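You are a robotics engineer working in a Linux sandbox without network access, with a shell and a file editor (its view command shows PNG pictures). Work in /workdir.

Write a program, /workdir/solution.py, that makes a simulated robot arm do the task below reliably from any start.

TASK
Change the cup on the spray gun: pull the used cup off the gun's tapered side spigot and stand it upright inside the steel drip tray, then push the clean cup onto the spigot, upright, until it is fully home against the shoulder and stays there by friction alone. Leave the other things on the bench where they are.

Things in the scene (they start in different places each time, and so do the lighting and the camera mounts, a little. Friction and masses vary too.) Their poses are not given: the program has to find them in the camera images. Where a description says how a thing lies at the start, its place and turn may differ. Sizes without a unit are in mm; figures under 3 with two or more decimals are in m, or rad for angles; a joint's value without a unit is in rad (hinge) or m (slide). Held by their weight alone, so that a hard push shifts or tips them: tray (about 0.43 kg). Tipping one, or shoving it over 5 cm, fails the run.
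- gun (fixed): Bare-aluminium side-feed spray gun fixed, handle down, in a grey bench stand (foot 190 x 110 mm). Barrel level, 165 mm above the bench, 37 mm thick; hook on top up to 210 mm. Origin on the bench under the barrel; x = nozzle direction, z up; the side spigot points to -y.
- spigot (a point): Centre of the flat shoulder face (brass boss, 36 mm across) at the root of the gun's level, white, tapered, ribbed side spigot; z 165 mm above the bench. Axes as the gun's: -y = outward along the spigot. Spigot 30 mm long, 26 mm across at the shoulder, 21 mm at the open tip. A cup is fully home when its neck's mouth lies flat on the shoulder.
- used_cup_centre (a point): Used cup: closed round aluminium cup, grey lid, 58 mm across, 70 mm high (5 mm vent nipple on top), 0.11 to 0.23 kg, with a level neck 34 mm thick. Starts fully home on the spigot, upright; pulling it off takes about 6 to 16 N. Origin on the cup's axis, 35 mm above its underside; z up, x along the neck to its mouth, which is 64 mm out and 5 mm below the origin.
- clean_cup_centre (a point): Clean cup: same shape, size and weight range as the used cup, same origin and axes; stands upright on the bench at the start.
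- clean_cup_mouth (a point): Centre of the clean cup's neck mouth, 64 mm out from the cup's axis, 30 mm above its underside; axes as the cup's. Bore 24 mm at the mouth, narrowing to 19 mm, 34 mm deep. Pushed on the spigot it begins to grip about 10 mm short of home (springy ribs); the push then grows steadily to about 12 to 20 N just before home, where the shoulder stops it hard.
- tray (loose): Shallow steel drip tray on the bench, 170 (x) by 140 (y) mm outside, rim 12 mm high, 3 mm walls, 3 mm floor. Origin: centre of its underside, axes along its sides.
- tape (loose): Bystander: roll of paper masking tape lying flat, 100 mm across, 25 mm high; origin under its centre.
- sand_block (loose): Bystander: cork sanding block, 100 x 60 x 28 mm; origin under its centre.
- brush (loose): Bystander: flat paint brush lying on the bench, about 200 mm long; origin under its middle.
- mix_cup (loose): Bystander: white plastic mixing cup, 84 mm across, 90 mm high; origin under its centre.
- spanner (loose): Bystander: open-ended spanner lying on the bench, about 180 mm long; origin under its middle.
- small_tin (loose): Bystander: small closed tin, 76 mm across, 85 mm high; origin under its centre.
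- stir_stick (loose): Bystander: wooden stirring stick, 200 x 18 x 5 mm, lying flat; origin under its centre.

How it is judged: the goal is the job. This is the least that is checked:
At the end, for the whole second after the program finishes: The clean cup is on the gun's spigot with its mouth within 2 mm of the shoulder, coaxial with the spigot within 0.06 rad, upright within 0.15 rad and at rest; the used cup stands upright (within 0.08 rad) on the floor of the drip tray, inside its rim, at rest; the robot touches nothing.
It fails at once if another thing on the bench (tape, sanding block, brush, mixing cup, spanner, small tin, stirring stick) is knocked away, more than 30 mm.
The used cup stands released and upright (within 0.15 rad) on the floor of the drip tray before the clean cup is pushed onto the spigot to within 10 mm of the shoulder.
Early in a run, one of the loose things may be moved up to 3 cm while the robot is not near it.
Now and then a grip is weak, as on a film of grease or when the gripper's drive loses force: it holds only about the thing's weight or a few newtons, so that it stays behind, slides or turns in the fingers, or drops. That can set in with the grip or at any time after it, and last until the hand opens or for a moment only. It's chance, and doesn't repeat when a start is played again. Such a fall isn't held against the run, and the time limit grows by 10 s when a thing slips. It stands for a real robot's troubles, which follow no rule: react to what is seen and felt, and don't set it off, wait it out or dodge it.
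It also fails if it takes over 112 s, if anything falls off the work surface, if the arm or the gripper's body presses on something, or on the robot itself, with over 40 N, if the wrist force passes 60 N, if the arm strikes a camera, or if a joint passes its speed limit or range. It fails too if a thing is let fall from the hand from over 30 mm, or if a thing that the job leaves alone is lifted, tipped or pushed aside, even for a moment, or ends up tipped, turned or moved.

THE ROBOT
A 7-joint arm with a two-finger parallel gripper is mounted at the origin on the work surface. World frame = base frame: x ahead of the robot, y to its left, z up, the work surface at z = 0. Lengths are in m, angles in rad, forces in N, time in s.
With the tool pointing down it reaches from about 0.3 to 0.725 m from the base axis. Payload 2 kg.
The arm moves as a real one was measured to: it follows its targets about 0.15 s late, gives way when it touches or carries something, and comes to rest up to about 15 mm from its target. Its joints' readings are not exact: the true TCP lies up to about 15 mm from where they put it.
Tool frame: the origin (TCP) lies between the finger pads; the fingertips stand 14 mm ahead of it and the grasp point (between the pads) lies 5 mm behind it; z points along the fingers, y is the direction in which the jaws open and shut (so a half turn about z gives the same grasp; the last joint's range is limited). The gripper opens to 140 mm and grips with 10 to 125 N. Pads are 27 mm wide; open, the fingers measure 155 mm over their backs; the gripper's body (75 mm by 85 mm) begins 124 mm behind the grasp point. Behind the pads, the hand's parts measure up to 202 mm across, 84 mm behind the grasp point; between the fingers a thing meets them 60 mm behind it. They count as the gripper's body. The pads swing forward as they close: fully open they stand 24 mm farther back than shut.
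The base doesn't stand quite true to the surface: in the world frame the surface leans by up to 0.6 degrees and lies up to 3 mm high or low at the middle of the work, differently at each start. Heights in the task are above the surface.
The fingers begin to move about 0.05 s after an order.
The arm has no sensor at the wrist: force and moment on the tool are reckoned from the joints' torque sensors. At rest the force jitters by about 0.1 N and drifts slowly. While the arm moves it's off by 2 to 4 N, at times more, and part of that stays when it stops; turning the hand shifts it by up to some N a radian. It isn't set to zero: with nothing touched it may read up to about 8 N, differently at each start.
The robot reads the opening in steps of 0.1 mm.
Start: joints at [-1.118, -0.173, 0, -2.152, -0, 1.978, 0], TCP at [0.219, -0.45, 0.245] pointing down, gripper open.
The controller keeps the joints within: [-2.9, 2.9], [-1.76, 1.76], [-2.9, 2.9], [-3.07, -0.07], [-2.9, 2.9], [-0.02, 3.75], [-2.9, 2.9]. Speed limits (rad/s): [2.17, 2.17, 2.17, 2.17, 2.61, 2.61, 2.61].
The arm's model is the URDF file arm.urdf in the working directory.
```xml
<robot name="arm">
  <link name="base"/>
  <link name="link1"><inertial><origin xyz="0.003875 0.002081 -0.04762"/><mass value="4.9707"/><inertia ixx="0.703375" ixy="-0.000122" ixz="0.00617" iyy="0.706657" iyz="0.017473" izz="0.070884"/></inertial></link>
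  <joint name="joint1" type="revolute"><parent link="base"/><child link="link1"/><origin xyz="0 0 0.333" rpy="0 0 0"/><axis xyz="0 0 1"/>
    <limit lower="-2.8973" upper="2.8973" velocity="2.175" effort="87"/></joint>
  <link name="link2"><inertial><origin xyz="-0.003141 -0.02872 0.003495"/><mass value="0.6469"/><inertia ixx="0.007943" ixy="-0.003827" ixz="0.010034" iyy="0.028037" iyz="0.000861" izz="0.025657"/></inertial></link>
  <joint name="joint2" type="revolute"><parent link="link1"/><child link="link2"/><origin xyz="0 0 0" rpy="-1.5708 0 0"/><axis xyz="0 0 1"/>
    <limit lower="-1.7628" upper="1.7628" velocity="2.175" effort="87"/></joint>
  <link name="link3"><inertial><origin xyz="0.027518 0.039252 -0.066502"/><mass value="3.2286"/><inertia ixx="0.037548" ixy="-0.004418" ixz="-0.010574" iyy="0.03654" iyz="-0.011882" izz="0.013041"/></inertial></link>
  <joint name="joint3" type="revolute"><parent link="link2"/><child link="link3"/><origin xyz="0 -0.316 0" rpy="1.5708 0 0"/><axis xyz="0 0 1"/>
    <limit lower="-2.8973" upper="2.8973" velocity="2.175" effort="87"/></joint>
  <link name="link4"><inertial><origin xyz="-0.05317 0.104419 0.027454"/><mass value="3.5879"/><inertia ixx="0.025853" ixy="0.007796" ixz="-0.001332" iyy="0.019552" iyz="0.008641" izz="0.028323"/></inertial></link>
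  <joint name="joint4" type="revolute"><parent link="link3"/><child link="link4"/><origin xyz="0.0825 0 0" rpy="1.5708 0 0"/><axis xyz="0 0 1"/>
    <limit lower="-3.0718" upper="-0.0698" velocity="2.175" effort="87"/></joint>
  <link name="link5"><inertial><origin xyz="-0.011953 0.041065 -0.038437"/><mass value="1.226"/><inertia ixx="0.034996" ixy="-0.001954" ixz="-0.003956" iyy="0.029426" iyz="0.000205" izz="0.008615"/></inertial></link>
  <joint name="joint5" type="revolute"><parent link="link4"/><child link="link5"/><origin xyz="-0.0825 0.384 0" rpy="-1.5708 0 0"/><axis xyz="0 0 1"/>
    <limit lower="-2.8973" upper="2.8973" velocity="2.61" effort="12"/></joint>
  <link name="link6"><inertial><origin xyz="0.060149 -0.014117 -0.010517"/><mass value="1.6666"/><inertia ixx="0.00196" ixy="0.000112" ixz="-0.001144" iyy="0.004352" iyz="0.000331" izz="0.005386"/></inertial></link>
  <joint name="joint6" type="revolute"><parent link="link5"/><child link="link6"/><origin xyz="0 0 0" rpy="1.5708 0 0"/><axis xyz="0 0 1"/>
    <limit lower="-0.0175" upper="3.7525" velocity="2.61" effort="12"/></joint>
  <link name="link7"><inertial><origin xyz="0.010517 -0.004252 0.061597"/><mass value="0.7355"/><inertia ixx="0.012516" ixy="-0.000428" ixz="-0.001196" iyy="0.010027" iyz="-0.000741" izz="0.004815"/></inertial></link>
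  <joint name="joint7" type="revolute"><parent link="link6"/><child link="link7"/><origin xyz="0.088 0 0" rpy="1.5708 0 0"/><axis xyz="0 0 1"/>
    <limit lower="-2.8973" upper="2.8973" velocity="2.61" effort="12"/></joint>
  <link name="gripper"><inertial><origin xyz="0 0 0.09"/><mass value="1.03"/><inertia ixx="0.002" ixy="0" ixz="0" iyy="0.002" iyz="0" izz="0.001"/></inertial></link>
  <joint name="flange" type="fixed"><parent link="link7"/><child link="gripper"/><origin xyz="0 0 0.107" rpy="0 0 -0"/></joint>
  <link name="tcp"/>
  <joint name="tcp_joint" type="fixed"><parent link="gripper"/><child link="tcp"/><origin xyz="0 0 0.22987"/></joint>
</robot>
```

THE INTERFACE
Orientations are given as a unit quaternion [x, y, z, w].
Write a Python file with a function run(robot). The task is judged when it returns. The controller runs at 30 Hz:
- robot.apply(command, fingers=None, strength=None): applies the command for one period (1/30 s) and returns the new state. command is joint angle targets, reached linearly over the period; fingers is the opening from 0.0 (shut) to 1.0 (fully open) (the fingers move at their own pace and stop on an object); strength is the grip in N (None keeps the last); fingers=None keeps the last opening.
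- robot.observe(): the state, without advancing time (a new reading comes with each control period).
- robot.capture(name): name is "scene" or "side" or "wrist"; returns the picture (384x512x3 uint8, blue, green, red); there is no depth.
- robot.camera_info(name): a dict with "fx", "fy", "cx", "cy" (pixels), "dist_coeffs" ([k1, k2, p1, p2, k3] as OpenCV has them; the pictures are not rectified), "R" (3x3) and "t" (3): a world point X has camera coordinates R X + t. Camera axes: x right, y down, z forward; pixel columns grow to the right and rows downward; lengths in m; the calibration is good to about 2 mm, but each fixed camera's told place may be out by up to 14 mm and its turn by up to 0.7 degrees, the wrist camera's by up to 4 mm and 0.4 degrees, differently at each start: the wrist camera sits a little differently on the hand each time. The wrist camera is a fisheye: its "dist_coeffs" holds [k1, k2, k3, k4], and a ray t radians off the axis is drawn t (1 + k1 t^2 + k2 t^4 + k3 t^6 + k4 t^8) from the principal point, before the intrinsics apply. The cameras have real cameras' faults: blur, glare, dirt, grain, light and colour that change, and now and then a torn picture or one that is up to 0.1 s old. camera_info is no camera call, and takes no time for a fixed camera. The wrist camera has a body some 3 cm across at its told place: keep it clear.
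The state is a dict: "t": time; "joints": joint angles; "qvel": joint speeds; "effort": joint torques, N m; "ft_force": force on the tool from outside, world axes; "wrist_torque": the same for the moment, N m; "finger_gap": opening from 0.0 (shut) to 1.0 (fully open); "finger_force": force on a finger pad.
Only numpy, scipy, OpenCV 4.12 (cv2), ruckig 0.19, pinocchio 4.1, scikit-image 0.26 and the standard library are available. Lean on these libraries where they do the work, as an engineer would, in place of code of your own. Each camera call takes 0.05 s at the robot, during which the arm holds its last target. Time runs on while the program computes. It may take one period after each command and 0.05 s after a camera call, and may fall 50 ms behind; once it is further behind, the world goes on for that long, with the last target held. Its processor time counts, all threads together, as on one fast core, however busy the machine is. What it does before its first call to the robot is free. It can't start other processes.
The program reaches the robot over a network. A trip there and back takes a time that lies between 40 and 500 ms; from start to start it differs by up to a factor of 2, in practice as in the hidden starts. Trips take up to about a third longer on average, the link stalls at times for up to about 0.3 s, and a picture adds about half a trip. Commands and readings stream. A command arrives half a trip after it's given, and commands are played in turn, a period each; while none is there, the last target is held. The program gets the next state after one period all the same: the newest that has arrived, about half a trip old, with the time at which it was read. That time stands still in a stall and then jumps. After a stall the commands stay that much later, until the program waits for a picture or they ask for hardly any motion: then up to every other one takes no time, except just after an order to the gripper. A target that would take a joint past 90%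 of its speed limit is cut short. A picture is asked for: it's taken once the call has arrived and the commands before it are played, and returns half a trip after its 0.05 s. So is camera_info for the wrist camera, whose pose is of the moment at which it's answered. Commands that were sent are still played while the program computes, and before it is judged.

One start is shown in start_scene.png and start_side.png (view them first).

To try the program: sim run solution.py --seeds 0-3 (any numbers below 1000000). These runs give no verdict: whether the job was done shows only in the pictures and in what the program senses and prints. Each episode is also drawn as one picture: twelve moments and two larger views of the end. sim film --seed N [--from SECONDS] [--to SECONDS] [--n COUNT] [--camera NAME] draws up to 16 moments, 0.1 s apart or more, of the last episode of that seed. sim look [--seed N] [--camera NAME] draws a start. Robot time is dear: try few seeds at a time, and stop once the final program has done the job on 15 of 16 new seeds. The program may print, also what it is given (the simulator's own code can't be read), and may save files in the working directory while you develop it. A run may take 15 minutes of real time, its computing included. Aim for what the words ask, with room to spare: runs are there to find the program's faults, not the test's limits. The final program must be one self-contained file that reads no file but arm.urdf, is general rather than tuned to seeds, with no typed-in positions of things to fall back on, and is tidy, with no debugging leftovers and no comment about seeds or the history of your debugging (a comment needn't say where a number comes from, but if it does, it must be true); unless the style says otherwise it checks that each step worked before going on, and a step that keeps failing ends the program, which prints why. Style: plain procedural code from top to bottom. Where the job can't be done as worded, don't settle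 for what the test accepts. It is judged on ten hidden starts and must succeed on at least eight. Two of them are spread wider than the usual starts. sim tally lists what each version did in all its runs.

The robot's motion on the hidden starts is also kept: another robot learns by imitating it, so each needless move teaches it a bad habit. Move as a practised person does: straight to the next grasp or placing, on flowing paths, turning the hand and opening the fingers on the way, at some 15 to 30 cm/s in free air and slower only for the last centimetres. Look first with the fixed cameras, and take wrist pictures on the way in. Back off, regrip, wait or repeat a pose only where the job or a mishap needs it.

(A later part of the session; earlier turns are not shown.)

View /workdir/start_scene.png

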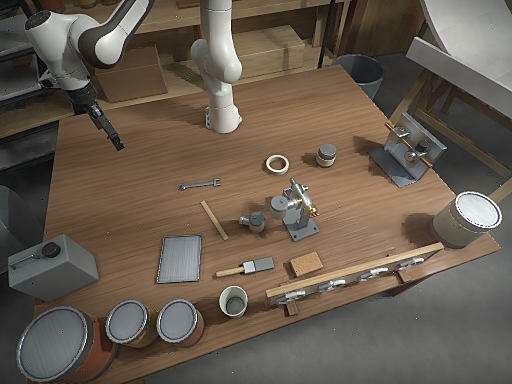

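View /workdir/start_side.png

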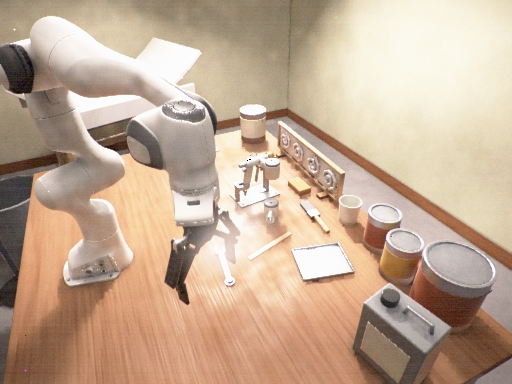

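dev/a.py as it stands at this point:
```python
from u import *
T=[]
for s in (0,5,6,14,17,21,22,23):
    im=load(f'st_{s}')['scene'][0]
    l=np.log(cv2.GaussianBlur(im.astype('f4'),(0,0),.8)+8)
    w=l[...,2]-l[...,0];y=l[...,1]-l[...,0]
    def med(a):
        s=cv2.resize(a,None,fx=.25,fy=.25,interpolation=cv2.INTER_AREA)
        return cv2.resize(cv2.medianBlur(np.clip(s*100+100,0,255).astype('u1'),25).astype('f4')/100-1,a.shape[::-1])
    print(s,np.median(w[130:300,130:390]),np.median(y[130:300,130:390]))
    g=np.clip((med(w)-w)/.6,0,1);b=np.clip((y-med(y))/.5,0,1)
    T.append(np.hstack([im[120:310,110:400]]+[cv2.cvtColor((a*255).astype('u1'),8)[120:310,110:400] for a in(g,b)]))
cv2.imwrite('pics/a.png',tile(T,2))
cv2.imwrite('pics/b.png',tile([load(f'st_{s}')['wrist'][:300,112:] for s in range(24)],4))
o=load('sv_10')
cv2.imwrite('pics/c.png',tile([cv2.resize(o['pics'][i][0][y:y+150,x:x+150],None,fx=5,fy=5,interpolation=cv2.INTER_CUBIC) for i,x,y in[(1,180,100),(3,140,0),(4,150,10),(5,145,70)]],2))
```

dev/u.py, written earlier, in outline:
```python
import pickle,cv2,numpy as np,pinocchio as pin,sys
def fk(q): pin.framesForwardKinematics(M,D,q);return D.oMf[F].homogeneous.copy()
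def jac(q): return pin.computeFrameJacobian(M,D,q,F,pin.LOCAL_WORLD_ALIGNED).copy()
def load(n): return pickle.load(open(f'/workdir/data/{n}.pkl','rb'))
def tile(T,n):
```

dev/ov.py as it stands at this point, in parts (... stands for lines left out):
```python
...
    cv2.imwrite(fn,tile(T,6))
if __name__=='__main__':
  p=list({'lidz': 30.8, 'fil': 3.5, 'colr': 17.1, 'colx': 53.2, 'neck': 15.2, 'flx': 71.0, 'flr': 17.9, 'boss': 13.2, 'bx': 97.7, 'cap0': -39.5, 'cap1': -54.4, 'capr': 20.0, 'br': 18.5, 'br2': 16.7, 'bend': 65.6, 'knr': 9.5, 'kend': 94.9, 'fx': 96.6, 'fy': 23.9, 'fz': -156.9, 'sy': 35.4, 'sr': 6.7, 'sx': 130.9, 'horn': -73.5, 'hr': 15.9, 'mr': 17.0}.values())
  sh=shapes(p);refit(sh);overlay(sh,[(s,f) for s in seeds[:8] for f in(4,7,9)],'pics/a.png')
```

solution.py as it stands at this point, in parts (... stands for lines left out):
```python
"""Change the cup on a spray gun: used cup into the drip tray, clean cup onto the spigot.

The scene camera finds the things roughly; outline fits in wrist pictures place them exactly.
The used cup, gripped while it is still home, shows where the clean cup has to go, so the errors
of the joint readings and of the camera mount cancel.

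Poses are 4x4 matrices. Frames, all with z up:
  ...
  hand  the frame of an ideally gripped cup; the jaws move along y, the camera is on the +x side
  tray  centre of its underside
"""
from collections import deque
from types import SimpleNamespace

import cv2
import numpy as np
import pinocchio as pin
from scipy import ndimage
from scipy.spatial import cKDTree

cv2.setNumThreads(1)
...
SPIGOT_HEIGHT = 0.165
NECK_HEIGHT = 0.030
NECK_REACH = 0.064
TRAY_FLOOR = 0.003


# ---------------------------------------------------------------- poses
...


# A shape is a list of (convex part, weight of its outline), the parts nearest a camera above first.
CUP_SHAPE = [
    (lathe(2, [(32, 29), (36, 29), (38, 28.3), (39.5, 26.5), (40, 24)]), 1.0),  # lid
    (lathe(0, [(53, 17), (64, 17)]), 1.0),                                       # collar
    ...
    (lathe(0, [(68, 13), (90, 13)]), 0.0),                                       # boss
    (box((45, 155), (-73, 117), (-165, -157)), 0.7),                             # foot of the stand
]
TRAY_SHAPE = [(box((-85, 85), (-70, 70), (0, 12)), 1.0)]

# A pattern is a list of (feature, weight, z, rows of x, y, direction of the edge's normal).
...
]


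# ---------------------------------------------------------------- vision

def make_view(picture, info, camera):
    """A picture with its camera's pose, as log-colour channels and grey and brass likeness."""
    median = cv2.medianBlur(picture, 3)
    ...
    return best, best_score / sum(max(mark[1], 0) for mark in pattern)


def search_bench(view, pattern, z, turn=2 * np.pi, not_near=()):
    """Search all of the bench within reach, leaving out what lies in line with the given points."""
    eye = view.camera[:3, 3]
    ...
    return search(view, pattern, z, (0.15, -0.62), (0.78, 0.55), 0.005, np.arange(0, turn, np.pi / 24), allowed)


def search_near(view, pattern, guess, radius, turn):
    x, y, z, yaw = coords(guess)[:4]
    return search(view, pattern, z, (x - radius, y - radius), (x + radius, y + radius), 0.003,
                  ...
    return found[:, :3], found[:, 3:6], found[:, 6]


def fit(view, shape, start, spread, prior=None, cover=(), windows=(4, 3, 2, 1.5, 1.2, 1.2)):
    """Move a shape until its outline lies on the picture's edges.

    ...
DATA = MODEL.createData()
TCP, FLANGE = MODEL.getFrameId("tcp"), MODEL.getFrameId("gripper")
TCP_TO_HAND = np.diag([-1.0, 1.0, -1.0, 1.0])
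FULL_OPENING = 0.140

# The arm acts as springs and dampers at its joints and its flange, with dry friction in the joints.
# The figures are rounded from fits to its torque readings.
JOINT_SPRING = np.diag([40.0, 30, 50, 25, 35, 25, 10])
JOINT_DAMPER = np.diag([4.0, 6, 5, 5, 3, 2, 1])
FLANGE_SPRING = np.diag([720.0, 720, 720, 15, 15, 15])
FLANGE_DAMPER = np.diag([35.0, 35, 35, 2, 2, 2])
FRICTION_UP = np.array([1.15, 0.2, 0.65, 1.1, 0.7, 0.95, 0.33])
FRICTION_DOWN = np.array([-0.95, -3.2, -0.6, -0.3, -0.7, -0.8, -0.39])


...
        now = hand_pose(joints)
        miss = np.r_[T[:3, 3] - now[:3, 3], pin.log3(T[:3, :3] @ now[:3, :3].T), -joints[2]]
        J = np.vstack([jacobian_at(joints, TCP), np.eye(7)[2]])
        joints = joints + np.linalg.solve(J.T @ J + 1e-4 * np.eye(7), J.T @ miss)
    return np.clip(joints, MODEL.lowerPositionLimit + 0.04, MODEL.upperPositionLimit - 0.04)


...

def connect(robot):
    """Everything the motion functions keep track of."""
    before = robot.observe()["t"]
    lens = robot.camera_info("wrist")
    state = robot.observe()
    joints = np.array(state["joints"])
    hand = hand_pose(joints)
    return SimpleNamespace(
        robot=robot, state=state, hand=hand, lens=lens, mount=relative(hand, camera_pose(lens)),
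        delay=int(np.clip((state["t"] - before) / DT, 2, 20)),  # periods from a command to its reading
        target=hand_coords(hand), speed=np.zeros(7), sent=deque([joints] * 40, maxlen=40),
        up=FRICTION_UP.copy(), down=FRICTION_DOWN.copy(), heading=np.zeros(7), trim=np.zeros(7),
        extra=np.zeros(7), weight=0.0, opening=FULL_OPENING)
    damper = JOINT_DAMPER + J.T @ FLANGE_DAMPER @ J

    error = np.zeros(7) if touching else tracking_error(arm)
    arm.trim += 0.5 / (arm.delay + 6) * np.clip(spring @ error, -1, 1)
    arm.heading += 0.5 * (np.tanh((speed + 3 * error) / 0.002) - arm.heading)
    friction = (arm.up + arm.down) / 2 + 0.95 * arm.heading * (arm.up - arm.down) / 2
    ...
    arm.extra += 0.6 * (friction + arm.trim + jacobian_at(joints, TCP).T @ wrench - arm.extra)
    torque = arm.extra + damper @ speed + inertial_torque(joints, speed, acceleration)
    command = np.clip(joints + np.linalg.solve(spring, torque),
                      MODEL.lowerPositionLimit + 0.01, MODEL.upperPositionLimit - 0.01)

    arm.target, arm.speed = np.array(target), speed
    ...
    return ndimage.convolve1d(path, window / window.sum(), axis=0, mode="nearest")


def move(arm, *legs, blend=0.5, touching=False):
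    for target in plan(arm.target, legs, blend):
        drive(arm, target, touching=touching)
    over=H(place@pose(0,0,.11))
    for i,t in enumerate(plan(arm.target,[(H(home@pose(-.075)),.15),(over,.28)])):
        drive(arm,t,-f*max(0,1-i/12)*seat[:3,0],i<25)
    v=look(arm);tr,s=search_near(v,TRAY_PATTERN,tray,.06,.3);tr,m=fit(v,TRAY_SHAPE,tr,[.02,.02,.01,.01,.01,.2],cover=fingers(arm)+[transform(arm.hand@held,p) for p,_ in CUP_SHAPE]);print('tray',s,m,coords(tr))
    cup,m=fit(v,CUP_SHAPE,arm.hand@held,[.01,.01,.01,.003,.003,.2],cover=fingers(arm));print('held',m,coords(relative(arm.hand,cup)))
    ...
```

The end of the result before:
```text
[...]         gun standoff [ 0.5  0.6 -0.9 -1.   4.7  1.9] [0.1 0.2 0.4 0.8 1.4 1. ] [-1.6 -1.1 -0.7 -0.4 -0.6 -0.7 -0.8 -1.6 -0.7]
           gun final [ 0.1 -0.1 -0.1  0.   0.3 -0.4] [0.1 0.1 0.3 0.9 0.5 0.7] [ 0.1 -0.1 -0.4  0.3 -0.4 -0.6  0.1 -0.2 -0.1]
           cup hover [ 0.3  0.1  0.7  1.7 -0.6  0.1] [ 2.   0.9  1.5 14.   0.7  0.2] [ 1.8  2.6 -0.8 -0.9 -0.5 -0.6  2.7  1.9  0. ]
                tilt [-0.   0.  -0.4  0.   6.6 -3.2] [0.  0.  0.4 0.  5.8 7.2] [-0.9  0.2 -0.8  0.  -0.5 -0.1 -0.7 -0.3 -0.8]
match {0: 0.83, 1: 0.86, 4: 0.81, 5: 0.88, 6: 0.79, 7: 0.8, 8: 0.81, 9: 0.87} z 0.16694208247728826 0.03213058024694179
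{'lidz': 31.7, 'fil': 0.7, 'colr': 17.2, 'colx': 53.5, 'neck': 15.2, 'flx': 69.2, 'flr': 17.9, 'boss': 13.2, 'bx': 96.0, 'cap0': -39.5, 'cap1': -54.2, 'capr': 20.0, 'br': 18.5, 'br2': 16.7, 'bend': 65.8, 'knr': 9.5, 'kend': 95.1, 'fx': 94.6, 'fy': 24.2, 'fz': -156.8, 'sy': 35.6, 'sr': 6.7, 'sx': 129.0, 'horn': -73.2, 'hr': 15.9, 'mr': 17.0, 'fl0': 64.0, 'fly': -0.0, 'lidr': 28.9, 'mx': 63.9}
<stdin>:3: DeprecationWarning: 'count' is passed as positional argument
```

```bash
cd /workdir; cp dev/p1.py dev/p1_old.py; python3 - <<'E'
s=open('dev/p1.py').read()+open('dev/p2.py').read()
def rep(a,b):
    global s
    assert s.count(a)==1,a
    s=s.replace(a,b)
def between(a,b,new):
    global s
    i=s.index(a);j=s.index(b,i) if b else len(s);s=s[:i]+new+s[j:]
rep("from scipy.spatial import cKDTree","from scipy.spatial.distance import cdist")
rep("from collections import deque\n","from collections import deque\nfrom itertools import product\n")
rep("""The used cup, gripped while it is still home, shows where the clean cup has to go, so the errors
of the joint readings and of the camera mount cancel.""","""The gun and the held cup are measured by the same camera from nearly the same arm posture, so the
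errors of the joint readings and of the camera mount cancel when the one is put on the other.""")
rep("TRAY_FLOOR = 0.003\n","""LID_HEIGHT = 0.038        # above the neck's axis
TRAY_FLOOR = 0.003
CUP_WEIGHT = 1.7
GRIP_FORCE = 80
OPENING = 0.080           # of the fingers around a cup
FAST, NEAR, SLOW = 0.28, 0.12, 0.03
TRIES = 4
""")
between("CUP_SHAPE = [","TRAY_SHAPE",'''# Parts of weight 0 only hide others. Sizes that the task doesn't state were measured in wrist pictures.
BARREL = (96, 0, 0)
CUP_SHAPE = [
    (lathe(2, [(31.7, 28.9), (39.5, 28.9), (40, 28.4)]), 1.0),          # lid
    (lathe(0, [(63.9, 17)]), 0.7),                                      # mouth
    (lathe(0, [(53.5, 17.2), (63.9, 17.2)]), 1.0),                      # collar
    (lathe(0, [(20, 14), (29, 14)]), 0.0),                              # root of the neck
    (lathe(0, [(27, 15.2), (54, 15.2)]), 1.0),                          # neck
    (lathe(2, [(-30, 28.5), (32, 28.5)]), 0.0),                         # body, which mirrors the bench
]
SPIGOT = lathe(0, [(34, 10.5), (64, 13)])
SHOULDER = lathe(0, [(64, 17.9), (69.2, 17.9)])
GUN_SHAPE = [
    (lathe(0, [(72, 12), (88, 12)]), 0.0),                              # top of the boss
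    (SHOULDER, 1.0),
    (lathe(1, [(-56, 17), (-72, 12)], BARREL), 0.0),                    # nozzle
    (lathe(1, [(-39.5, 20), (-54.2, 20)], BARREL), 1.0),                # air cap
    (box((80, 112), (-66, -73.2), (0, 4)), 0.5),                        # its horns
    (lathe(1, [(-38, 16.7), (-15, 18.5), (8, 18.5), (59, 16.7), (66, 12)], BARREL), 0.3),
    (lathe(1, [(64, 9.5), (92, 9.5), (95, 6.5)], BARREL), 0.5),         # needle knob
    (lathe(0, [(68, 13.2), (90, 13.2)]), 1.0),                          # boss
    (lathe(0, [(110, 9), (130, 9)], (0, 36, 0)), 0.0),                  # side knob
    (box((39.6, 149.6), (-70.8, 119.2), (-165, -156.8)), 0.7),          # foot of the stand
]
''')
rep("""

# ---------------------------------------------------------------- vision""",'''TALL_BYSTANDERS = [(42, 90), (38, 85)]  # radius and height of the mixing cup and the small tin


def rod(start, end, radius):
    """A row of spheres, as rows of x, y, z and radius."""
    count = int(np.linalg.norm(np.subtract(end, start)) / 12) + 2
    return np.c_[np.linspace(start, end, count), np.full(count, radius)] * MM


def cage(xs, ys, z_low, z_high):
    return box(xs, ys, np.linspace(z_low, z_high, (z_high - z_low) // 15 + 2))


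# For clearance checks, obstacles are spheres and the moving things are points on their surfaces.
GUN_SPHERES = np.vstack([
    rod((43, 0, 0), (60, 0, 0), 13), rod((70, 0, 0), (90, 0, 0), 19),                # spigot, boss
    rod((96, -60, 0), (96, 80, 0), 21), rod((96, 15, 32), (96, 50, 32), 14),         # barrel, hook
    rod((96, -35, -140), (96, -35, -10), 28), rod((96, 85, -130), (96, 55, -20), 35),  # stand, handle
])
CUP_SPHERES = np.vstack([rod((0, 0, -10), (0, 0, 25), 33), rod((30, 0, 0), (55, 0, 0), 19)])
CUP_POINTS = np.vstack([cage((-29, 0, 29), (-25, 25), -30, 45), cage((47, 64), (-17, 0, 17), -17, 17)])
HAND_POINTS = np.vstack([
    cage((-14, 14), (-50, 50), -11, 40),                                # pads
    cage((-16, 0, 16), (-72, -54, -36, 36, 54, 72), 58, 165),           # finger links
    cage((-38, 0, 38), (-43, 0, 43), 129, 230),                         # body
    cage((60, 100), (-40, 0), 190, 230),                                # camera
])


# ---------------------------------------------------------------- vision''')
between("def search_bench","def search_near",'''def search_bench(view, pattern, z, turn=2 * np.pi, taken=()):
    """Search the bench within reach, but not where the pattern's top lines up with a taken point."""
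    eye = view.camera[:3, 3]
    top = z + max(mark[2] for mark in pattern) * MM

    def allowed(x, y):
        free = (np.hypot(x, y) > 0.25) & (np.hypot(x, y) < 0.85)
        for point in taken:
            spot = eye + (point - eye) * (top - eye[2]) / (point[2] - eye[2])
            free &= np.hypot(x - spot[0], y - spot[1]) > 0.035
        return free

    return search(view, pattern, z, (0.15, -0.62), (0.82, 0.55), 0.004, np.arange(0, turn, np.pi / 24), allowed)


''')
rep("windows=(4, 3, 2, 1.5, 1.2, 1.2)):",  "windows=(5, 4, 3, 2, 1.5, 1.2, 1.2)):")
rep("FRICTION_UP = np.array([1.15, 0.2, 0.65, 1.1, 0.7, 0.95, 0.33])","FRICTION_UP = np.array([1.1, 0.5, 0.6, 1.05, 0.85, 0.9, 0.35])")
rep("FRICTION_DOWN = np.array([-0.95, -3.2, -0.6, -0.3, -0.7, -0.8, -0.39])","FRICTION_DOWN = np.array([-0.95, -2.8, -0.6, -0.6, -0.85, -0.72, -0.38])")
rep("FULL_OPENING = 0.140\n","""FULL_OPENING = 0.140
LAST_JOINT_RANGE = 2.75
JOINTS_LOW = MODEL.lowerPositionLimit + 0.05
JOINTS_HIGH = MODEL.upperPositionLimit - [0.05, 0.05, 0.05, 0.5, 0.05, 0.05, 0.05]  # the elbow stays bent
""")
rep("""        joints = joints + np.linalg.solve(J.T @ J + 1e-4 * np.eye(7), J.T @ miss)
    return np.clip(joints, MODEL.lowerPositionLimit + 0.04, MODEL.upperPositionLimit - 0.04)""","""        change = np.linalg.solve(J.T @ J + 1e-4 * np.eye(7), J.T @ miss)
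        joints = np.clip(joints + change, JOINTS_LOW, JOINTS_HIGH)
    return joints""")
rep('''    before = robot.observe()["t"]\n''','')
rep('''        delay=int(np.clip((state["t"] - before) / DT, 2, 20)),  # periods from a command to its reading\n''','''        trips=[], delay=10,  # periods from a command to its reading\n''')
rep("    arm.trim += 0.5 / (arm.delay + 6) * np.clip(spring @ error, -1, 1)","    arm.trim = np.clip(arm.trim + 0.5 / (arm.delay + 6) * np.clip(spring @ error, -1, 1), -2, 2)")
rep("MODEL.lowerPositionLimit + 0.01, MODEL.upperPositionLimit - 0.01","MODEL.lowerPositionLimit + 0.02, MODEL.upperPositionLimit - 0.02")
between("def move(arm",None,'''def move(arm, *legs, touching=False, push=(0, 0, 0), as_long_as=None):
    """Follow legs of (goal, speed), letting a push fade. Brakes and returns False if the condition fails."""
    path = plan(arm.target, legs)
    for step, target in enumerate(path):
        if as_long_as and not as_long_as(arm):
            for place in step - 1 + np.cumsum(np.linspace(1, 0, 9)):
                drive(arm, [np.interp(place, np.arange(len(path)), axis) for axis in path.T], touching=True)
            return False
        if np.linalg.norm(arm.state["ft_force"]) > 45:
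            raise RuntimeError("the hand ran into something")
        drive(arm, target, np.multiply(push, max(0, 1 - step / 12)), touching or (np.any(push) and step < 25))
    return True


def hold_until(arm, done, seconds, touching=False):
    for _ in range(int(seconds / DT) + arm.delay):
        if done():
            return True
        drive(arm, arm.target, touching=touching)
    return done()


def relax(arm):
    """Take the place where the hand is held as its target."""
    arm.target = hand_coords(arm.hand)
    arm.sent.extend([solve_joints(arm.hand, arm.sent[-1])] * 40)


def capture(arm, name):
    """Take a picture. How long that lasts tells the network's delay."""
    before = arm.state["t"]
    picture = arm.robot.capture(name)
    arm.state = arm.robot.observe()
    arm.hand = hand_pose(arm.state["joints"])
    arm.sent.extend([arm.sent[-1]] * 40)
    arm.trips.append((arm.state["t"] - before - 0.05) / 1.5)
    arm.delay = int(np.clip(np.median(arm.trips) / DT + 3, 3, 25))
    return picture


def scene_view(arm):
    info = arm.robot.camera_info("scene")
    return make_view(capture(arm, "scene"), info, camera_pose(info))


def wrist_view(arm):
    for _ in range(4):  # a picture may be 0.1 s old
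        drive(arm, arm.target, touching=True)
    picture = capture(arm, "wrist")
    return make_view(picture, arm.lens, arm.hand @ arm.mount)


# ---------------------------------------------------------------- the gripper

def gap(arm):
    return arm.state["finger_gap"] * FULL_OPENING


def holds_cup(arm):
    return 0.050 < gap(arm) < 0.063


def holds_firmly(arm):
    return holds_cup(arm) and arm.state["finger_force"] > 0.7 * GRIP_FORCE


def close_fingers(arm):
    """Close gently, since the pads swing forward and would knock the cup down on its support."""
    for arm.opening in np.r_[np.linspace(arm.opening, 0.066, 3), np.linspace(0.063, 0.054, 5), 0.0]:
        drive(arm, arm.target, touching=True)


def open_fingers(arm):
    arm.opening, arm.weight = OPENING, 0.0
    for _ in range(6 if holds_cup(arm) else 12):
        drive(arm, arm.target, touching=True)


def finger_cover(arm):
    half = gap(arm) / 2 / MM
    return [transform(arm.hand, box((-14, 14), (side * half, side * (half + 25)), (-11, 70))) for side in (-1, 1)]


def cup_cover(cup):
    return [transform(cup, part) for part, _ in CUP_SHAPE]


# ---------------------------------------------------------------- finding the things

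MATCHED = 0.55  # share of an outline that must lie on edges
LOOSE = (0.02, 0.02, 0.02, 0.02, 0.02, 0.2)
UPRIGHT = (0.01, 0.01, 0.01, 0.003, 0.003, 0.2)


def lid_of(cup):
    return cup[:3, 3] + (0, 0, LID_HEIGHT)


def placed(T, spheres):
    return np.c_[transform(T, spheres[:, :3]), spheres[:, 3]]


def upright(bench, position, yaw):
    """A pose that stands square to the bench, whose lean is known from the gun."""
    T = bench.seat @ pose(yaw=yaw - coords(bench.seat)[3])
    T[:3, 3] = position
    return T


def cup_candidates(view, taken):
    """The places on the bench that look most like a standing cup, the likeliest first."""
    found = []
    for _ in range(3):
        rough, _ = search_bench(view, CUP_PATTERN, NECK_HEIGHT, taken=taken + [lid_of(cup) for cup, _ in found])
        found.append(search_near(view, CUP_PATTERN, rough, 0.006, 0.3))
    return [cup for cup, score in sorted(found, key=lambda item: -item[1]) if score > 0.4]


def survey(arm):
    """Find the gun, the tray, the tall bystanders and the clean cup with the scene camera."""
    for _ in range(TRIES):
        view = scene_view(arm)
        seat, gun_score = search_bench(view, GUN_PATTERN, SPIGOT_HEIGHT)
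        tray, tray_score = search_bench(view, TRAY_PATTERN, 0.0, np.pi)
        tops, obstacles = [], np.empty((0, 4))
        for radius, height in TALL_BYSTANDERS:
            pattern = [(EDGE, 1.0, height, ring(radius, 24)), (GREY, 0.7, height, ring(radius - 8, 16)),
                       (GREY, 0.3, height, ring(12, 4)), (GREY, -0.7, height, ring(radius + 9, 16))]
            thing, score = search_bench(view, pattern, 0.0, 0.01, tops + [lid_of(seat)])
            if score > 0.55:
                tops.append(thing[:3, 3] + (0, 0, height * MM))
                obstacles = np.vstack([obstacles, placed(thing, rod((0, 0, 20), (0, 0, height - 20), radius + 4))])
        cups = cup_candidates(view, [lid_of(seat)])
        if gun_score > 0.4 and tray_score > 0.5 and cups:
            return SimpleNamespace(seat=seat, tray=tray, cups=cups, obstacles=obstacles)
    raise RuntimeError("the scene camera doesn't show the gun, the tray and the clean cup")


def locate_gun(arm, bench):
    """From above the used cup, correct the scene camera's idea of the gun. Returns the view."""
    for _ in range(TRIES):
        view = wrist_view(arm)
        rough, _ = search_near(view, GUN_PATTERN, bench.seat, 0.055, 0.3)
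        seat, share = fit(view, GUN_SHAPE[:2] + CUP_SHAPE + GUN_SHAPE[2:], rough, LOOSE, cover=finger_cover(arm))
        if share > MATCHED:
            bench.seat = seat
            return view
    raise RuntimeError("the wrist camera doesn't find the gun")


def cup_on_spigot(arm, bench):
    """Look at the spigot. Returns the pose of the cup on it, if any, and that pose in the seat's frame."""
    for _ in range(2):
        view = wrist_view(arm)
        seat, share = fit(view, GUN_SHAPE, bench.seat, LOOSE, cover=cup_cover(bench.seat @ pose(-0.005)))
        if share < MATCHED:
            continue
        cover = finger_cover(arm) + [transform(seat, SHOULDER)]
        best, best_share = None, MATCHED
        for roll, out in product((0, 0.3, -0.3), (0, 0.008, 0.016)):
            cup, share = fit(view, CUP_SHAPE, seat @ pose(-out, roll=roll), (0.01, 0.001, 0.001, 0.1, 0.01, 0.02),
                             cover=cover)
            if share > best_share:
                best, best_share = cup, share
            if share > 0.7:
                break
        if best is not None:
            return best, relative(seat, best)
    return None, None


def standing_cup(arm, bench, view, guess, radius):
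    """The pose of a cup that stands near the guess, or None."""
    rough, _ = search_near(view, CUP_PATTERN, guess, radius, np.pi)
    cup, share = fit(view, CUP_SHAPE, upright(bench, rough[:3, 3], coords(rough)[3]), UPRIGHT,
                     cover=finger_cover(arm))
    return cup if share > MATCHED and abs(cup[2, 3] - guess[2, 3]) < 0.025 else None


def cup_in_hand(arm, view, expected):
    """The held cup's pose in the hand (None if it can't be made out) and whether it has slipped."""
    cover = finger_cover(arm)
    cup, share = fit(view, CUP_SHAPE, arm.hand @ expected, UPRIGHT, cover=cover)
    shift = np.linalg.norm(relative(arm.hand @ expected, cup)[:3, 3])
    if share > 0.62 and shift < 0.008:
        return relative(arm.hand, cup), False
    slipped = shift >= 0.008
    for ahead, down, nod in product((0, 0.01), (0, 0.015), (0, 0.3)):
        other, other_share = fit(view, CUP_SHAPE, arm.hand @ pose(ahead, 0, -down, pitch=nod) @ expected,
                                 (0.01, 0.001, 0.01, 0.003, 0.2, 0.3), cover=cover, windows=(7, 6, 5, 4, 3, 2, 1.2))
        if other_share > share + (0 if slipped else 0.08):
            cup, share, slipped = other, other_share, True
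    return (relative(arm.hand, cup), slipped) if share > 0.45 else (None, True)


# ---------------------------------------------------------------- choosing grasps and ways

def raised(target, height):
    return target + (0, 0, height, 0, 0, 0)


def clearance(targets, spheres, points=HAND_POINTS):
    return min((cdist(transform(pose(*target), points), spheres[:, :3]) - spheres[:, 3]).min()
               for target in targets)


def first_clear(bench, targets):
    """The first of the hand targets that can be reached from above with room to spare, else the roomiest."""
    spheres = np.vstack([placed(bench.seat, GUN_SPHERES), bench.obstacles])
    best, most = None, -np.inf
    for target in targets:
        if abs(last_joint(target)) > LAST_JOINT_RANGE:
            continue
        room = clearance([raised(target, height) for height in (0, 0.03, 0.06, 0.1)], spheres)
        if room > 0.012:
            return target
        if room > most:
            best, most = target, room
    if best is None:
        raise RuntimeError("the last joint can't turn the hand far enough")
    return best


def choose_grasp(bench, cup):
    """Hand coordinates for a standing cup: square on, or twisted and leant as room and joint range ask."""
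    options = sorted(product((0, -0.1, 0.1, -0.2, 0.2, -0.3, 0.3, -0.42, 0.42), (0, -0.15, 0.15, -0.3, 0.3, -0.45)),
                     key=lambda option: abs(option[0]) + 3 * abs(option[1]))
    grips = [pose(yaw=twist, pitch=lean) for twist, lean in options]
    suit_gun = [grip for grip in grips if abs(last_joint(hand_coords(bench.seat @ grip))) < LAST_JOINT_RANGE]
    return first_clear(bench, [hand_coords(cup @ grip) for grip in suit_gun])


def spot_in_tray(bench, yaw):
    """Where the cup stands with body and neck together in the middle of the tray."""
    return upright(bench, bench.tray[:3, 3], yaw) @ pose(-0.014, 0, TRAY_FLOOR + NECK_HEIGHT)


def way_between(bench, start, goal, held=None):
    """Legs from start to goal: straight, or turning the hand farther from the gun if it would come close."""
    points = HAND_POINTS if held is None else np.vstack([HAND_POINTS, transform(held, CUP_POINTS)])
    if clearance(np.linspace(start, goal, 20), placed(bench.seat, GUN_SPHERES), points) > 0.025:
        return [(goal, FAST)]
    outward = np.r_[-bench.seat[:3, 0], 0, 0, 0]
    away = [end + outward * max(0, relative(bench.seat, pose(*end))[0, 3] + 0.08) for end in (start, goal)]
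    return [(away[0], FAST), (away[1], FAST), (goal, NEAR)]


# ---------------------------------------------------------------- the steps of the job

def above_seat(bench):
    return hand_coords(bench.seat @ pose(-0.025, 0, 0.085))


def grip_on_spigot(arm, bench, cup):
    """Come down on the cup on the spigot, grip it and measure the gun. Returns the cup's pose in the hand."""
    arm.opening = OPENING
    move(arm, (hand_coords(cup @ pose(z=0.06)), NEAR), (hand_coords(cup), NEAR))
    for _ in range(TRIES):
        close_fingers(arm)
        view = wrist_view(arm)
        relax(arm)
        if hold_until(arm, lambda: holds_firmly(arm), 0, touching=True):
            break
        print("The grip on the spigot's cup is weak: gripping again.")
        open_fingers(arm)
    else:
        raise RuntimeError("the fingers get no firm grip on the cup on the spigot")
    seat, seat_share = fit(view, GUN_SHAPE, bench.seat, LOOSE, cover=cup_cover(cup @ pose(-0.005)))
    seen, share = fit(view, CUP_SHAPE, cup, UPRIGHT, cover=finger_cover(arm) + [transform(seat, SHOULDER)])
    if min(share, seat_share) < MATCHED:
        return np.eye(4)
    # The cup is midway between the pads, so a sideways offset is an error of the camera mount.
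    held = relative(arm.hand, seen)
    correction = pose(y=-held[1, 3])
    arm.mount = correction @ arm.mount
    bench.seat = arm.hand @ correction @ relative(arm.hand, seat)
    return correction @ held


def pick_from_bench(arm, bench, candidates):
    """Go to the first candidate that the wrist camera confirms and grip it. Returns its pose and its grip."""
    for guess in candidates:
        cup = None
        for _ in range(TRIES):
            grasp = choose_grasp(bench, guess)
            above = raised(grasp, 0.095) - 0.02 * np.r_[np.cos(grasp[3]), np.sin(grasp[3]), 0, 0, 0, 0]
            up = raised(arm.target, max(0, above[2] - arm.target[2]))
            move(arm, (up, 0.2), *way_between(bench, up, above))
            cup = standing_cup(arm, bench, wrist_view(arm), guess, 0.065)
            if cup is None:
                cup = standing_cup(arm, bench, wrist_view(arm), guess, 0.09)
            if cup is None:
                break
            grasp = choose_grasp(bench, cup)
            if abs(grasp[3] - above[3]) > 0.7 or abs(relative(arm.hand, cup)[1, 3]) > 0.045:
                guess = cup
                continue
            move(arm, (raised(grasp, 0.07), NEAR), (grasp, NEAR))
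            close_fingers(arm)
            if hold_until(arm, lambda: holds_firmly(arm), 0.5, touching=True):
                arm.weight = CUP_WEIGHT
                held = relative(arm.hand, cup)
                held[1, 3] = 0
                return arm.hand @ held, held
            print("No firm grip on the standing cup: trying again.")
            open_fingers(arm)
            guess = cup
        if cup is not None:
            raise RuntimeError("the fingers get no firm grip on the standing cup")
    raise RuntimeError("no upright cup is to be found; one that lies on its side can't be righted")


def lost_cup_candidates(arm, bench, other_cup):
    """Where a cup that left the fingers may stand, leaving out the other cup."""
    found = [cup for view in (scene_view(arm), wrist_view(arm)) for cup in cup_candidates(view, [lid_of(other_cup)])[:2]]
    found = [cup for cup in found if np.linalg.norm(cup[:2, 3] - other_cup[:2, 3]) > 0.055]
    return sorted(found, key=lambda cup: np.linalg.norm(cup[:2, 3] - arm.hand[:2, 3]))


def set_down(arm, spot, held):
    """Lower the held cup until the surface stops it, and let go."""
    down = hand_coords(spot @ np.linalg.inv(held))
    height = arm.target[2] - down[2]
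    move(arm, (raised(down, min(height, 0.04)), 0.18), (raised(down, min(height, 0.01)), NEAR),
         (raised(down, -0.006), SLOW), touching=True)
    for _ in range(TRIES):
        hold_until(arm, lambda: np.abs(arm.state["qvel"]).max() < 0.012, 0.1, touching=True)
        if arm.hand[2, 3] - arm.target[2] > 0.002 or not holds_cup(arm):
            break
        move(arm, (raised(arm.target, -0.004), SLOW), touching=True)
    open_fingers(arm)


def over_tray(arm, bench, held):
    """Hand coordinates above the tray, turned part of the way towards the grasp of the clean cup."""
    following = choose_grasp(bench, bench.cups[0])
    before, after = (np.linalg.norm(end[:2] - bench.tray[:2, 3]) for end in (arm.target, following))
    yaw = arm.target[3] + (following[3] - arm.target[3]) * before / (before + after)
    options = [hand_coords(spot_in_tray(bench, yaw + turn) @ np.linalg.inv(held))
               for turn in sorted(np.arange(-1.5, 1.6, 0.25), key=abs)]
    return raised(first_clear(bench, options), 0.11)


def pull_off(arm, bench, cup):
    """Grip the used cup, pull until it gives and carry it over the tray. Returns its grip, None if lost."""
    held = grip_on_spigot(arm, bench, cup)
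    over = over_tray(arm, bench, held)
    start, outward, force = arm.hand, -bench.seat[:3, 0], 0.0
    clear = hand_coords(bench.seat @ pose(-0.075) @ np.linalg.inv(held))
    legs = way_between(bench, clear, over, held)
    while relative(start, arm.hand)[0, 3] > -0.002 - 0.00008 * force:
        force += DT * (20 if force < 6 else 10)
        if force > 36:
            move(arm, (arm.target, SLOW), push=force * outward)
            raise RuntimeError("the used cup doesn't come off")
        drive(arm, arm.target, force * outward, touching=True)
    arm.weight = CUP_WEIGHT
    return held if move(arm, (clear, NEAR), *legs, push=force * outward, as_long_as=holds_cup) else None


def carry_to_tray(arm, bench, candidates):
    """Pick a standing cup and carry it over the tray. Returns its grip, None if lost."""
    _, held = pick_from_bench(arm, bench, candidates)
    up = raised(arm.target, 0.11)
    legs = way_between(bench, up, over_tray(arm, bench, held), held)
    return held if move(arm, (up, 0.2), *legs, as_long_as=holds_cup) else None


def stand_in_tray(arm, bench, held):
    """From above the tray, stand the held cup in it. Returns the cup's pose if it is seen to stand there."""
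    for _ in range(TRIES):
        view = wrist_view(arm)
        if not holds_cup(arm):
            return None
        rough, _ = search_near(view, TRAY_PATTERN, bench.tray, 0.065, 0.4)
        tray, share = fit(view, TRAY_SHAPE, rough, (0.02, 0.02, 0.01, 0.01, 0.01, 0.2),
                          cover=finger_cover(arm) + cup_cover(arm.hand @ held))
        if share > 0.65:
            break
    else:
        raise RuntimeError("the wrist camera doesn't find the tray")
    bench.tray = tray
    seen, _ = cup_in_hand(arm, view, held)
    held = held if seen is None else seen
    spot = spot_in_tray(bench, coords(arm.hand @ held)[3])
    set_down(arm, spot, held)
    for _ in range(2):
        view = wrist_view(arm)
        cup, share = fit(view, CUP_SHAPE, spot, UPRIGHT, cover=finger_cover(arm))
        if share < 0.5:
            cup = standing_cup(arm, bench, view, spot, 0.025)
        if cup is not None:
            return cup
    return None


def remove_used_cup(arm, bench):
    """Take the used cup from the gun to the tray. Returns its pose there."""
    arm.opening = 0.1
    move(arm, (above_seat(bench), FAST))
    locate_gun(arm, bench)
    held = pull_off(arm, bench, bench.seat)
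    for _ in range(TRIES):
        cup = None if held is None else stand_in_tray(arm, bench, held)
        if cup is not None:
            bench.obstacles = np.vstack([bench.obstacles, placed(cup, CUP_SPHERES)])
            return cup
        print("The used cup is neither in the hand nor standing in the tray: looking for it.")
        open_fingers(arm)
        if np.linalg.norm(arm.hand[:3, 3] - bench.seat[:3, 3]) < 0.22 and arm.hand[2, 3] > 0.1:
            move(arm, (hand_coords(bench.seat @ pose(-0.07, 0, 0.07)), FAST), (above_seat(bench), FAST))
            cup, offset = cup_on_spigot(arm, bench)
        elif arm.hand[2, 3] < 0.1:
            move(arm, (raised(arm.target, 0.1), 0.2))
        if cup is not None:
            held = pull_off(arm, bench, bench.seat @ pose(offset[0, 3]))
        else:
            held = carry_to_tray(arm, bench, lost_cup_candidates(arm, bench, bench.cups[0]))
    raise RuntimeError("the used cup keeps getting away")


def on_axis(seat, held, depth, aside=0.0, up=0.0):
    """Hand coordinates that put the held cup on the spigot's axis; depth is 0 when home."""
    return hand_coords(seat @ pose(depth, aside, up) @ np.linalg.inv(held))


def mouth_offset(arm, seat, held):
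    """Where the held cup's mouth is, from the centre of the shoulder."""
    return relative(seat @ pose(NECK_REACH), arm.hand @ held @ pose(NECK_REACH))[:3, 3]


def measure_at_tip(arm, bench, held):
    """With the mouth just off the spigot, measure the seat and the grip. The grip is None if it has slipped."""
    for _ in range(2):
        view = wrist_view(arm)
        if not holds_firmly(arm):
            break
        seen, slipped = cup_in_hand(arm, view, held)
        if slipped:
            continue
        seat, share = fit(view, [(SPIGOT, 1.0)] + GUN_SHAPE, bench.seat, LOOSE, cover=cup_cover(arm.hand @ seen))
        # The earlier measurement counts as much as this one if the hand is turned as it was then.
        alike = np.linalg.norm(pin.log3(seen[:3, :3].copy())) < 0.13
        trust = 0.0 if share < MATCHED else 0.5 if alike else 1.0
        return pin.SE3.Interpolate(pin.SE3(bench.seat), pin.SE3(seat), trust).homogeneous, seen
    return bench.seat, None


def slide_on(arm, seat, held):
    """Line the mouth up and slide it over the spigot's tip, trying to each side if it butts against it."""
    for aim in MM * np.array([(0, 0), (0, 2.5), (0, -2.5), (2.5, 0), (-2.5, 0)]):
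        move(arm, (on_axis(seat, held, -0.035, *aim), 2 * SLOW), touching=aim.any())
        hold_until(arm, lambda: np.linalg.norm(mouth_offset(arm, seat, held)[1:] - aim) < 0.0006, 2)
        if not holds_firmly(arm):
            break
        move(arm, (on_axis(seat, held, -0.008, *aim), SLOW), touching=True)
        if hold_until(arm, lambda: mouth_offset(arm, seat, held)[0] > -0.022, 0.3, touching=True):
            return True
        print("The mouth butts against the spigot's tip: trying beside it.")
    move(arm, (on_axis(seat, held, -0.045), NEAR), touching=True)
    return False


def push_home(arm, seat, held):
    """Push until the shoulder stops the cup. The push only grows as the cup resists, in case the pads slide."""
    inward = seat[:3, 0]
    unloaded = np.array(arm.state["ft_force"])
    force, firm = 0.0, 0
    for step in range(int(5 / DT)):
        felt = (unloaded - arm.state["ft_force"]) @ inward
        depth = mouth_offset(arm, seat, held)[0]
        firm = firm + 1 if felt > 25 and depth > -0.002 else 0
        if firm >= 3 or not holds_firmly(arm) or depth > 0.004 + 0.0002 * felt:
            break
        force = max(force, min(force + 28 * DT, 8 + 1.5 * felt + 3 * step * DT, 38))
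        drive(arm, arm.target, force * inward, touching=True)
    rest = on_axis(seat, held, min(depth, 0.001))
    for share in np.linspace(0, 1, 11)[1:]:
        drive(arm, arm.target + share * (rest - arm.target), (1 - share) * force * inward, touching=True)
    return firm >= 3


def bring_to_spigot(arm, bench, candidates):
    """Pick the clean cup and slide it onto the spigot. Returns its former place, the seat and the grip or None."""
    place, held = pick_from_bench(arm, bench, candidates)
    up, before = raised(arm.target, 0.11), on_axis(bench.seat, held, -0.075)
    legs = [(up, 0.2), *way_between(bench, up, before, held), (on_axis(bench.seat, held, -0.041), NEAR)]
    if move(arm, *legs, as_long_as=holds_firmly):
        seat, seen = measure_at_tip(arm, bench, held)
        if seen is not None and slide_on(arm, seat, seen):
            return place, seat, seen
        move(arm, (before, NEAR))
    view = wrist_view(arm)
    if holds_cup(arm):
        print("The clean cup sits badly in the fingers: putting it down to grip it anew.")
        seen, _ = cup_in_hand(arm, view, held)
        if np.linalg.norm(arm.target[:2] - up[:2]) > 0.01:
            move(arm, *way_between(bench, arm.target, up, held), as_long_as=holds_cup)
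        if holds_cup(arm):
            set_down(arm, place, held if seen is None else seen)
    open_fingers(arm)
    return place, bench.seat, None


def fit_clean_cup(arm, bench, used_cup):
    """Take the clean cup to the gun and push it home, until it is seen to stay there."""
    candidates, cup = bench.cups, None
    for _ in range(TRIES):
        if cup is None:
            place, seat, held = bring_to_spigot(arm, bench, candidates)
        else:
            held = grip_on_spigot(arm, bench, cup)
            seat = bench.seat
        if held is not None:
            stopped = push_home(arm, seat, held)
            open_fingers(arm)
            move(arm, (raised(arm.target, 0.03), NEAR), (above_seat(bench), 0.2))
            cup, offset = cup_on_spigot(arm, bench)
            if cup is not None:
                depth, roll = coords(offset)[[0, 5]]
                if stopped and depth > -0.0018 and abs(roll) < 0.1:
                    return
                print("The clean cup isn't surely home: gripping it to push again.")
                cup = bench.seat @ pose(depth)
                continue
        if held is None and np.linalg.norm(arm.hand[:2, 3] - place[:2, 3]) < 0.06:
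            candidates = [place]
        else:
            print("The clean cup is neither in the hand nor on the spigot: looking for it.")
            candidates = lost_cup_candidates(arm, bench, used_cup)
    raise RuntimeError("the clean cup won't go home")


def run(robot):
    arm = connect(robot)
    try:
        bench = survey(arm)
        used_cup = remove_used_cup(arm, bench)
        fit_clean_cup(arm, bench, used_cup)
        print("Done: the used cup stands in the tray and the clean cup is home.")
    except RuntimeError as reason:
        print(f"Stopped: {reason}.")
''')
open('solution.py','w').write(s)
E
cat > dev/t3.py <<'E'
from u import *
import solution as S,time,types
def one(im,c):
    v=S.make_view(im,c,S.camera_pose(c));S.scene_view=lambda a:v;sc=[];sb=[]
    o=S.search_near;ob=S.search_bench
    def sn(*a):r=o(*a);sc.append(r[1]);return r
    def sbb(*a,**k):r=ob(*a,**k);sb.append(r[1]);return r
    S.search_near=sn;S.search_bench=sbb;t=time.time();b=S.survey(None);t=time.time()-t;S.search_near=o;S.search_bench=ob
    im=im.copy();P=lambda p:tuple(int(x) for x in np.rint(S.project(v,np.array([p]))[0]))
    for T,col in((b.seat,(0,0,255)),(b.cups[0],(0,255,0))): cv2.circle(im,P(S.lid_of(T)),2,col,-1);cv2.circle(im,P((T@S.pose(.064))[:3,3]),1,col,-1)
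    cv2.circle(im,P(b.tray[:3,3]),2,(255,0,0),-1)
    for p in b.obstacles: cv2.circle(im,P(p[:3]),1,(255,0,255),-1)
    return im[125:305,115:395],'%.2fs %s %s'%(t,np.round(sb,2),np.round(sc,2)),b
if __name__=='__main__':
  T=[]
  for s in range(24):
    im,txt,b=one(*load(f'st_{s}')['scene']);g=S.choose_grasp(b,b.cups[0]);print(s,txt,S.coords(S.relative(b.cups[0],S.pose(*g)))[3:5]);T.append(im)
  cv2.imwrite('pics/a.png',tile(T,6))
E
python3 dev/t3.py
```

View /workdir/pics/a.png

```text
0 0.40s [0.64 0.87 0.88 0.84 0.68 0.61 0.54] [0.67 0.6  0.52] [ 0. -0.]
1 0.37s [0.65 0.93 0.86 0.76 0.73 0.63 0.58] [0.7  0.6  0.53] [ 0. -0.]
2 0.34s [0.62 0.92 0.84 0.8  0.76 0.62 0.55] [0.73 0.59 0.56] [ 0. -0.]
3 0.34s [0.59 0.8  0.77 0.81 0.77 0.62 0.6 ] [0.77 0.6  0.59] [ 0. -0.]
4 0.34s [0.62 0.88 0.82 0.78 0.75 0.62 0.58] [0.75 0.61 0.57] [0. 0.]
5 0.33s [0.63 0.87 0.83 0.8  0.82 0.61 0.55] [0.79 0.59 0.52] [0. 0.]
6 0.34s [0.58 0.87 0.92 0.54 0.69 0.59 0.54] [0.67 0.52 0.5 ] [0. 0.]
7 0.36s [0.65 0.9  0.84 0.84 0.74 0.63 0.56] [0.73 0.6  0.53] [0. 0.]
8 0.34s [0.58 0.95 0.88 0.74 0.7  0.66 0.56] [0.7  0.62 0.54] [ 0. -0.]
9 0.33s [0.59 0.91 0.87 0.69 0.75 0.59 0.58] [0.72 0.57 0.55] [ 0.2 -0. ]
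10 0.35s [0.68 0.92 0.85 0.82 0.8  0.61 0.6 ] [0.78 0.58 0.58] [0. 0.]
11 0.34s [0.65 0.92 0.89 0.77 0.76 0.56 0.55] [0.73 0.52 0.54] [ 0. -0.]
12 0.35s [0.52 0.9  0.88 0.74 0.6  0.59 0.57] [0.59 0.59 0.54] [0. 0.]
13 0.35s [0.58 0.93 0.87 0.71 0.78 0.61 0.55] [0.78 0.58 0.52] [-0.  0.]
14 0.33s [0.62 0.88 0.82 0.64 0.71 0.59 0.54] [0.69 0.57 0.53] [-0.  0.]
15 0.34s [0.65 0.93 0.87 0.7  0.77 0.66 0.59] [0.74 0.6  0.54] [-0. -0.]
16 0.36s [0.71 0.91 0.85 0.65 0.7  0.61 0.59] [0.67 0.59 0.59] [0. 0.]
17 0.35s [0.67 0.94 0.9  0.86 0.72 0.6  0.56] [0.71 0.57 0.53] [0.42 0.3 ]
18 0.36s [0.67 0.9  0.84 0.75 0.74 0.64 0.56] [0.75 0.6  0.52] [-0.  0.]
19 0.36s [0.62 0.93 0.86 0.75 0.76 0.59 0.56] [0.74 0.59 0.53] [-0.  0.]
20 0.34s [0.64 0.89 0.88 0.76 0.75 0.63 0.57] [0.74 0.58 0.56] [ 0.2 -0. ]
21 0.35s [0.74 0.88 0.84 0.73 0.7  0.48 0.45] [0.69 0.49 0.42] [ 0. -0.]
22 0.36s [0.58 0.94 0.89 0.57 0.64 0.63 0.58] [0.62 0.63 0.56] [-0.42 -0.45]
23 0.34s [0.71 0.9  0.85 0.9  0.69 0.6  0.58] [0.69 0.59 0.56] [-0.1  0. ]
```

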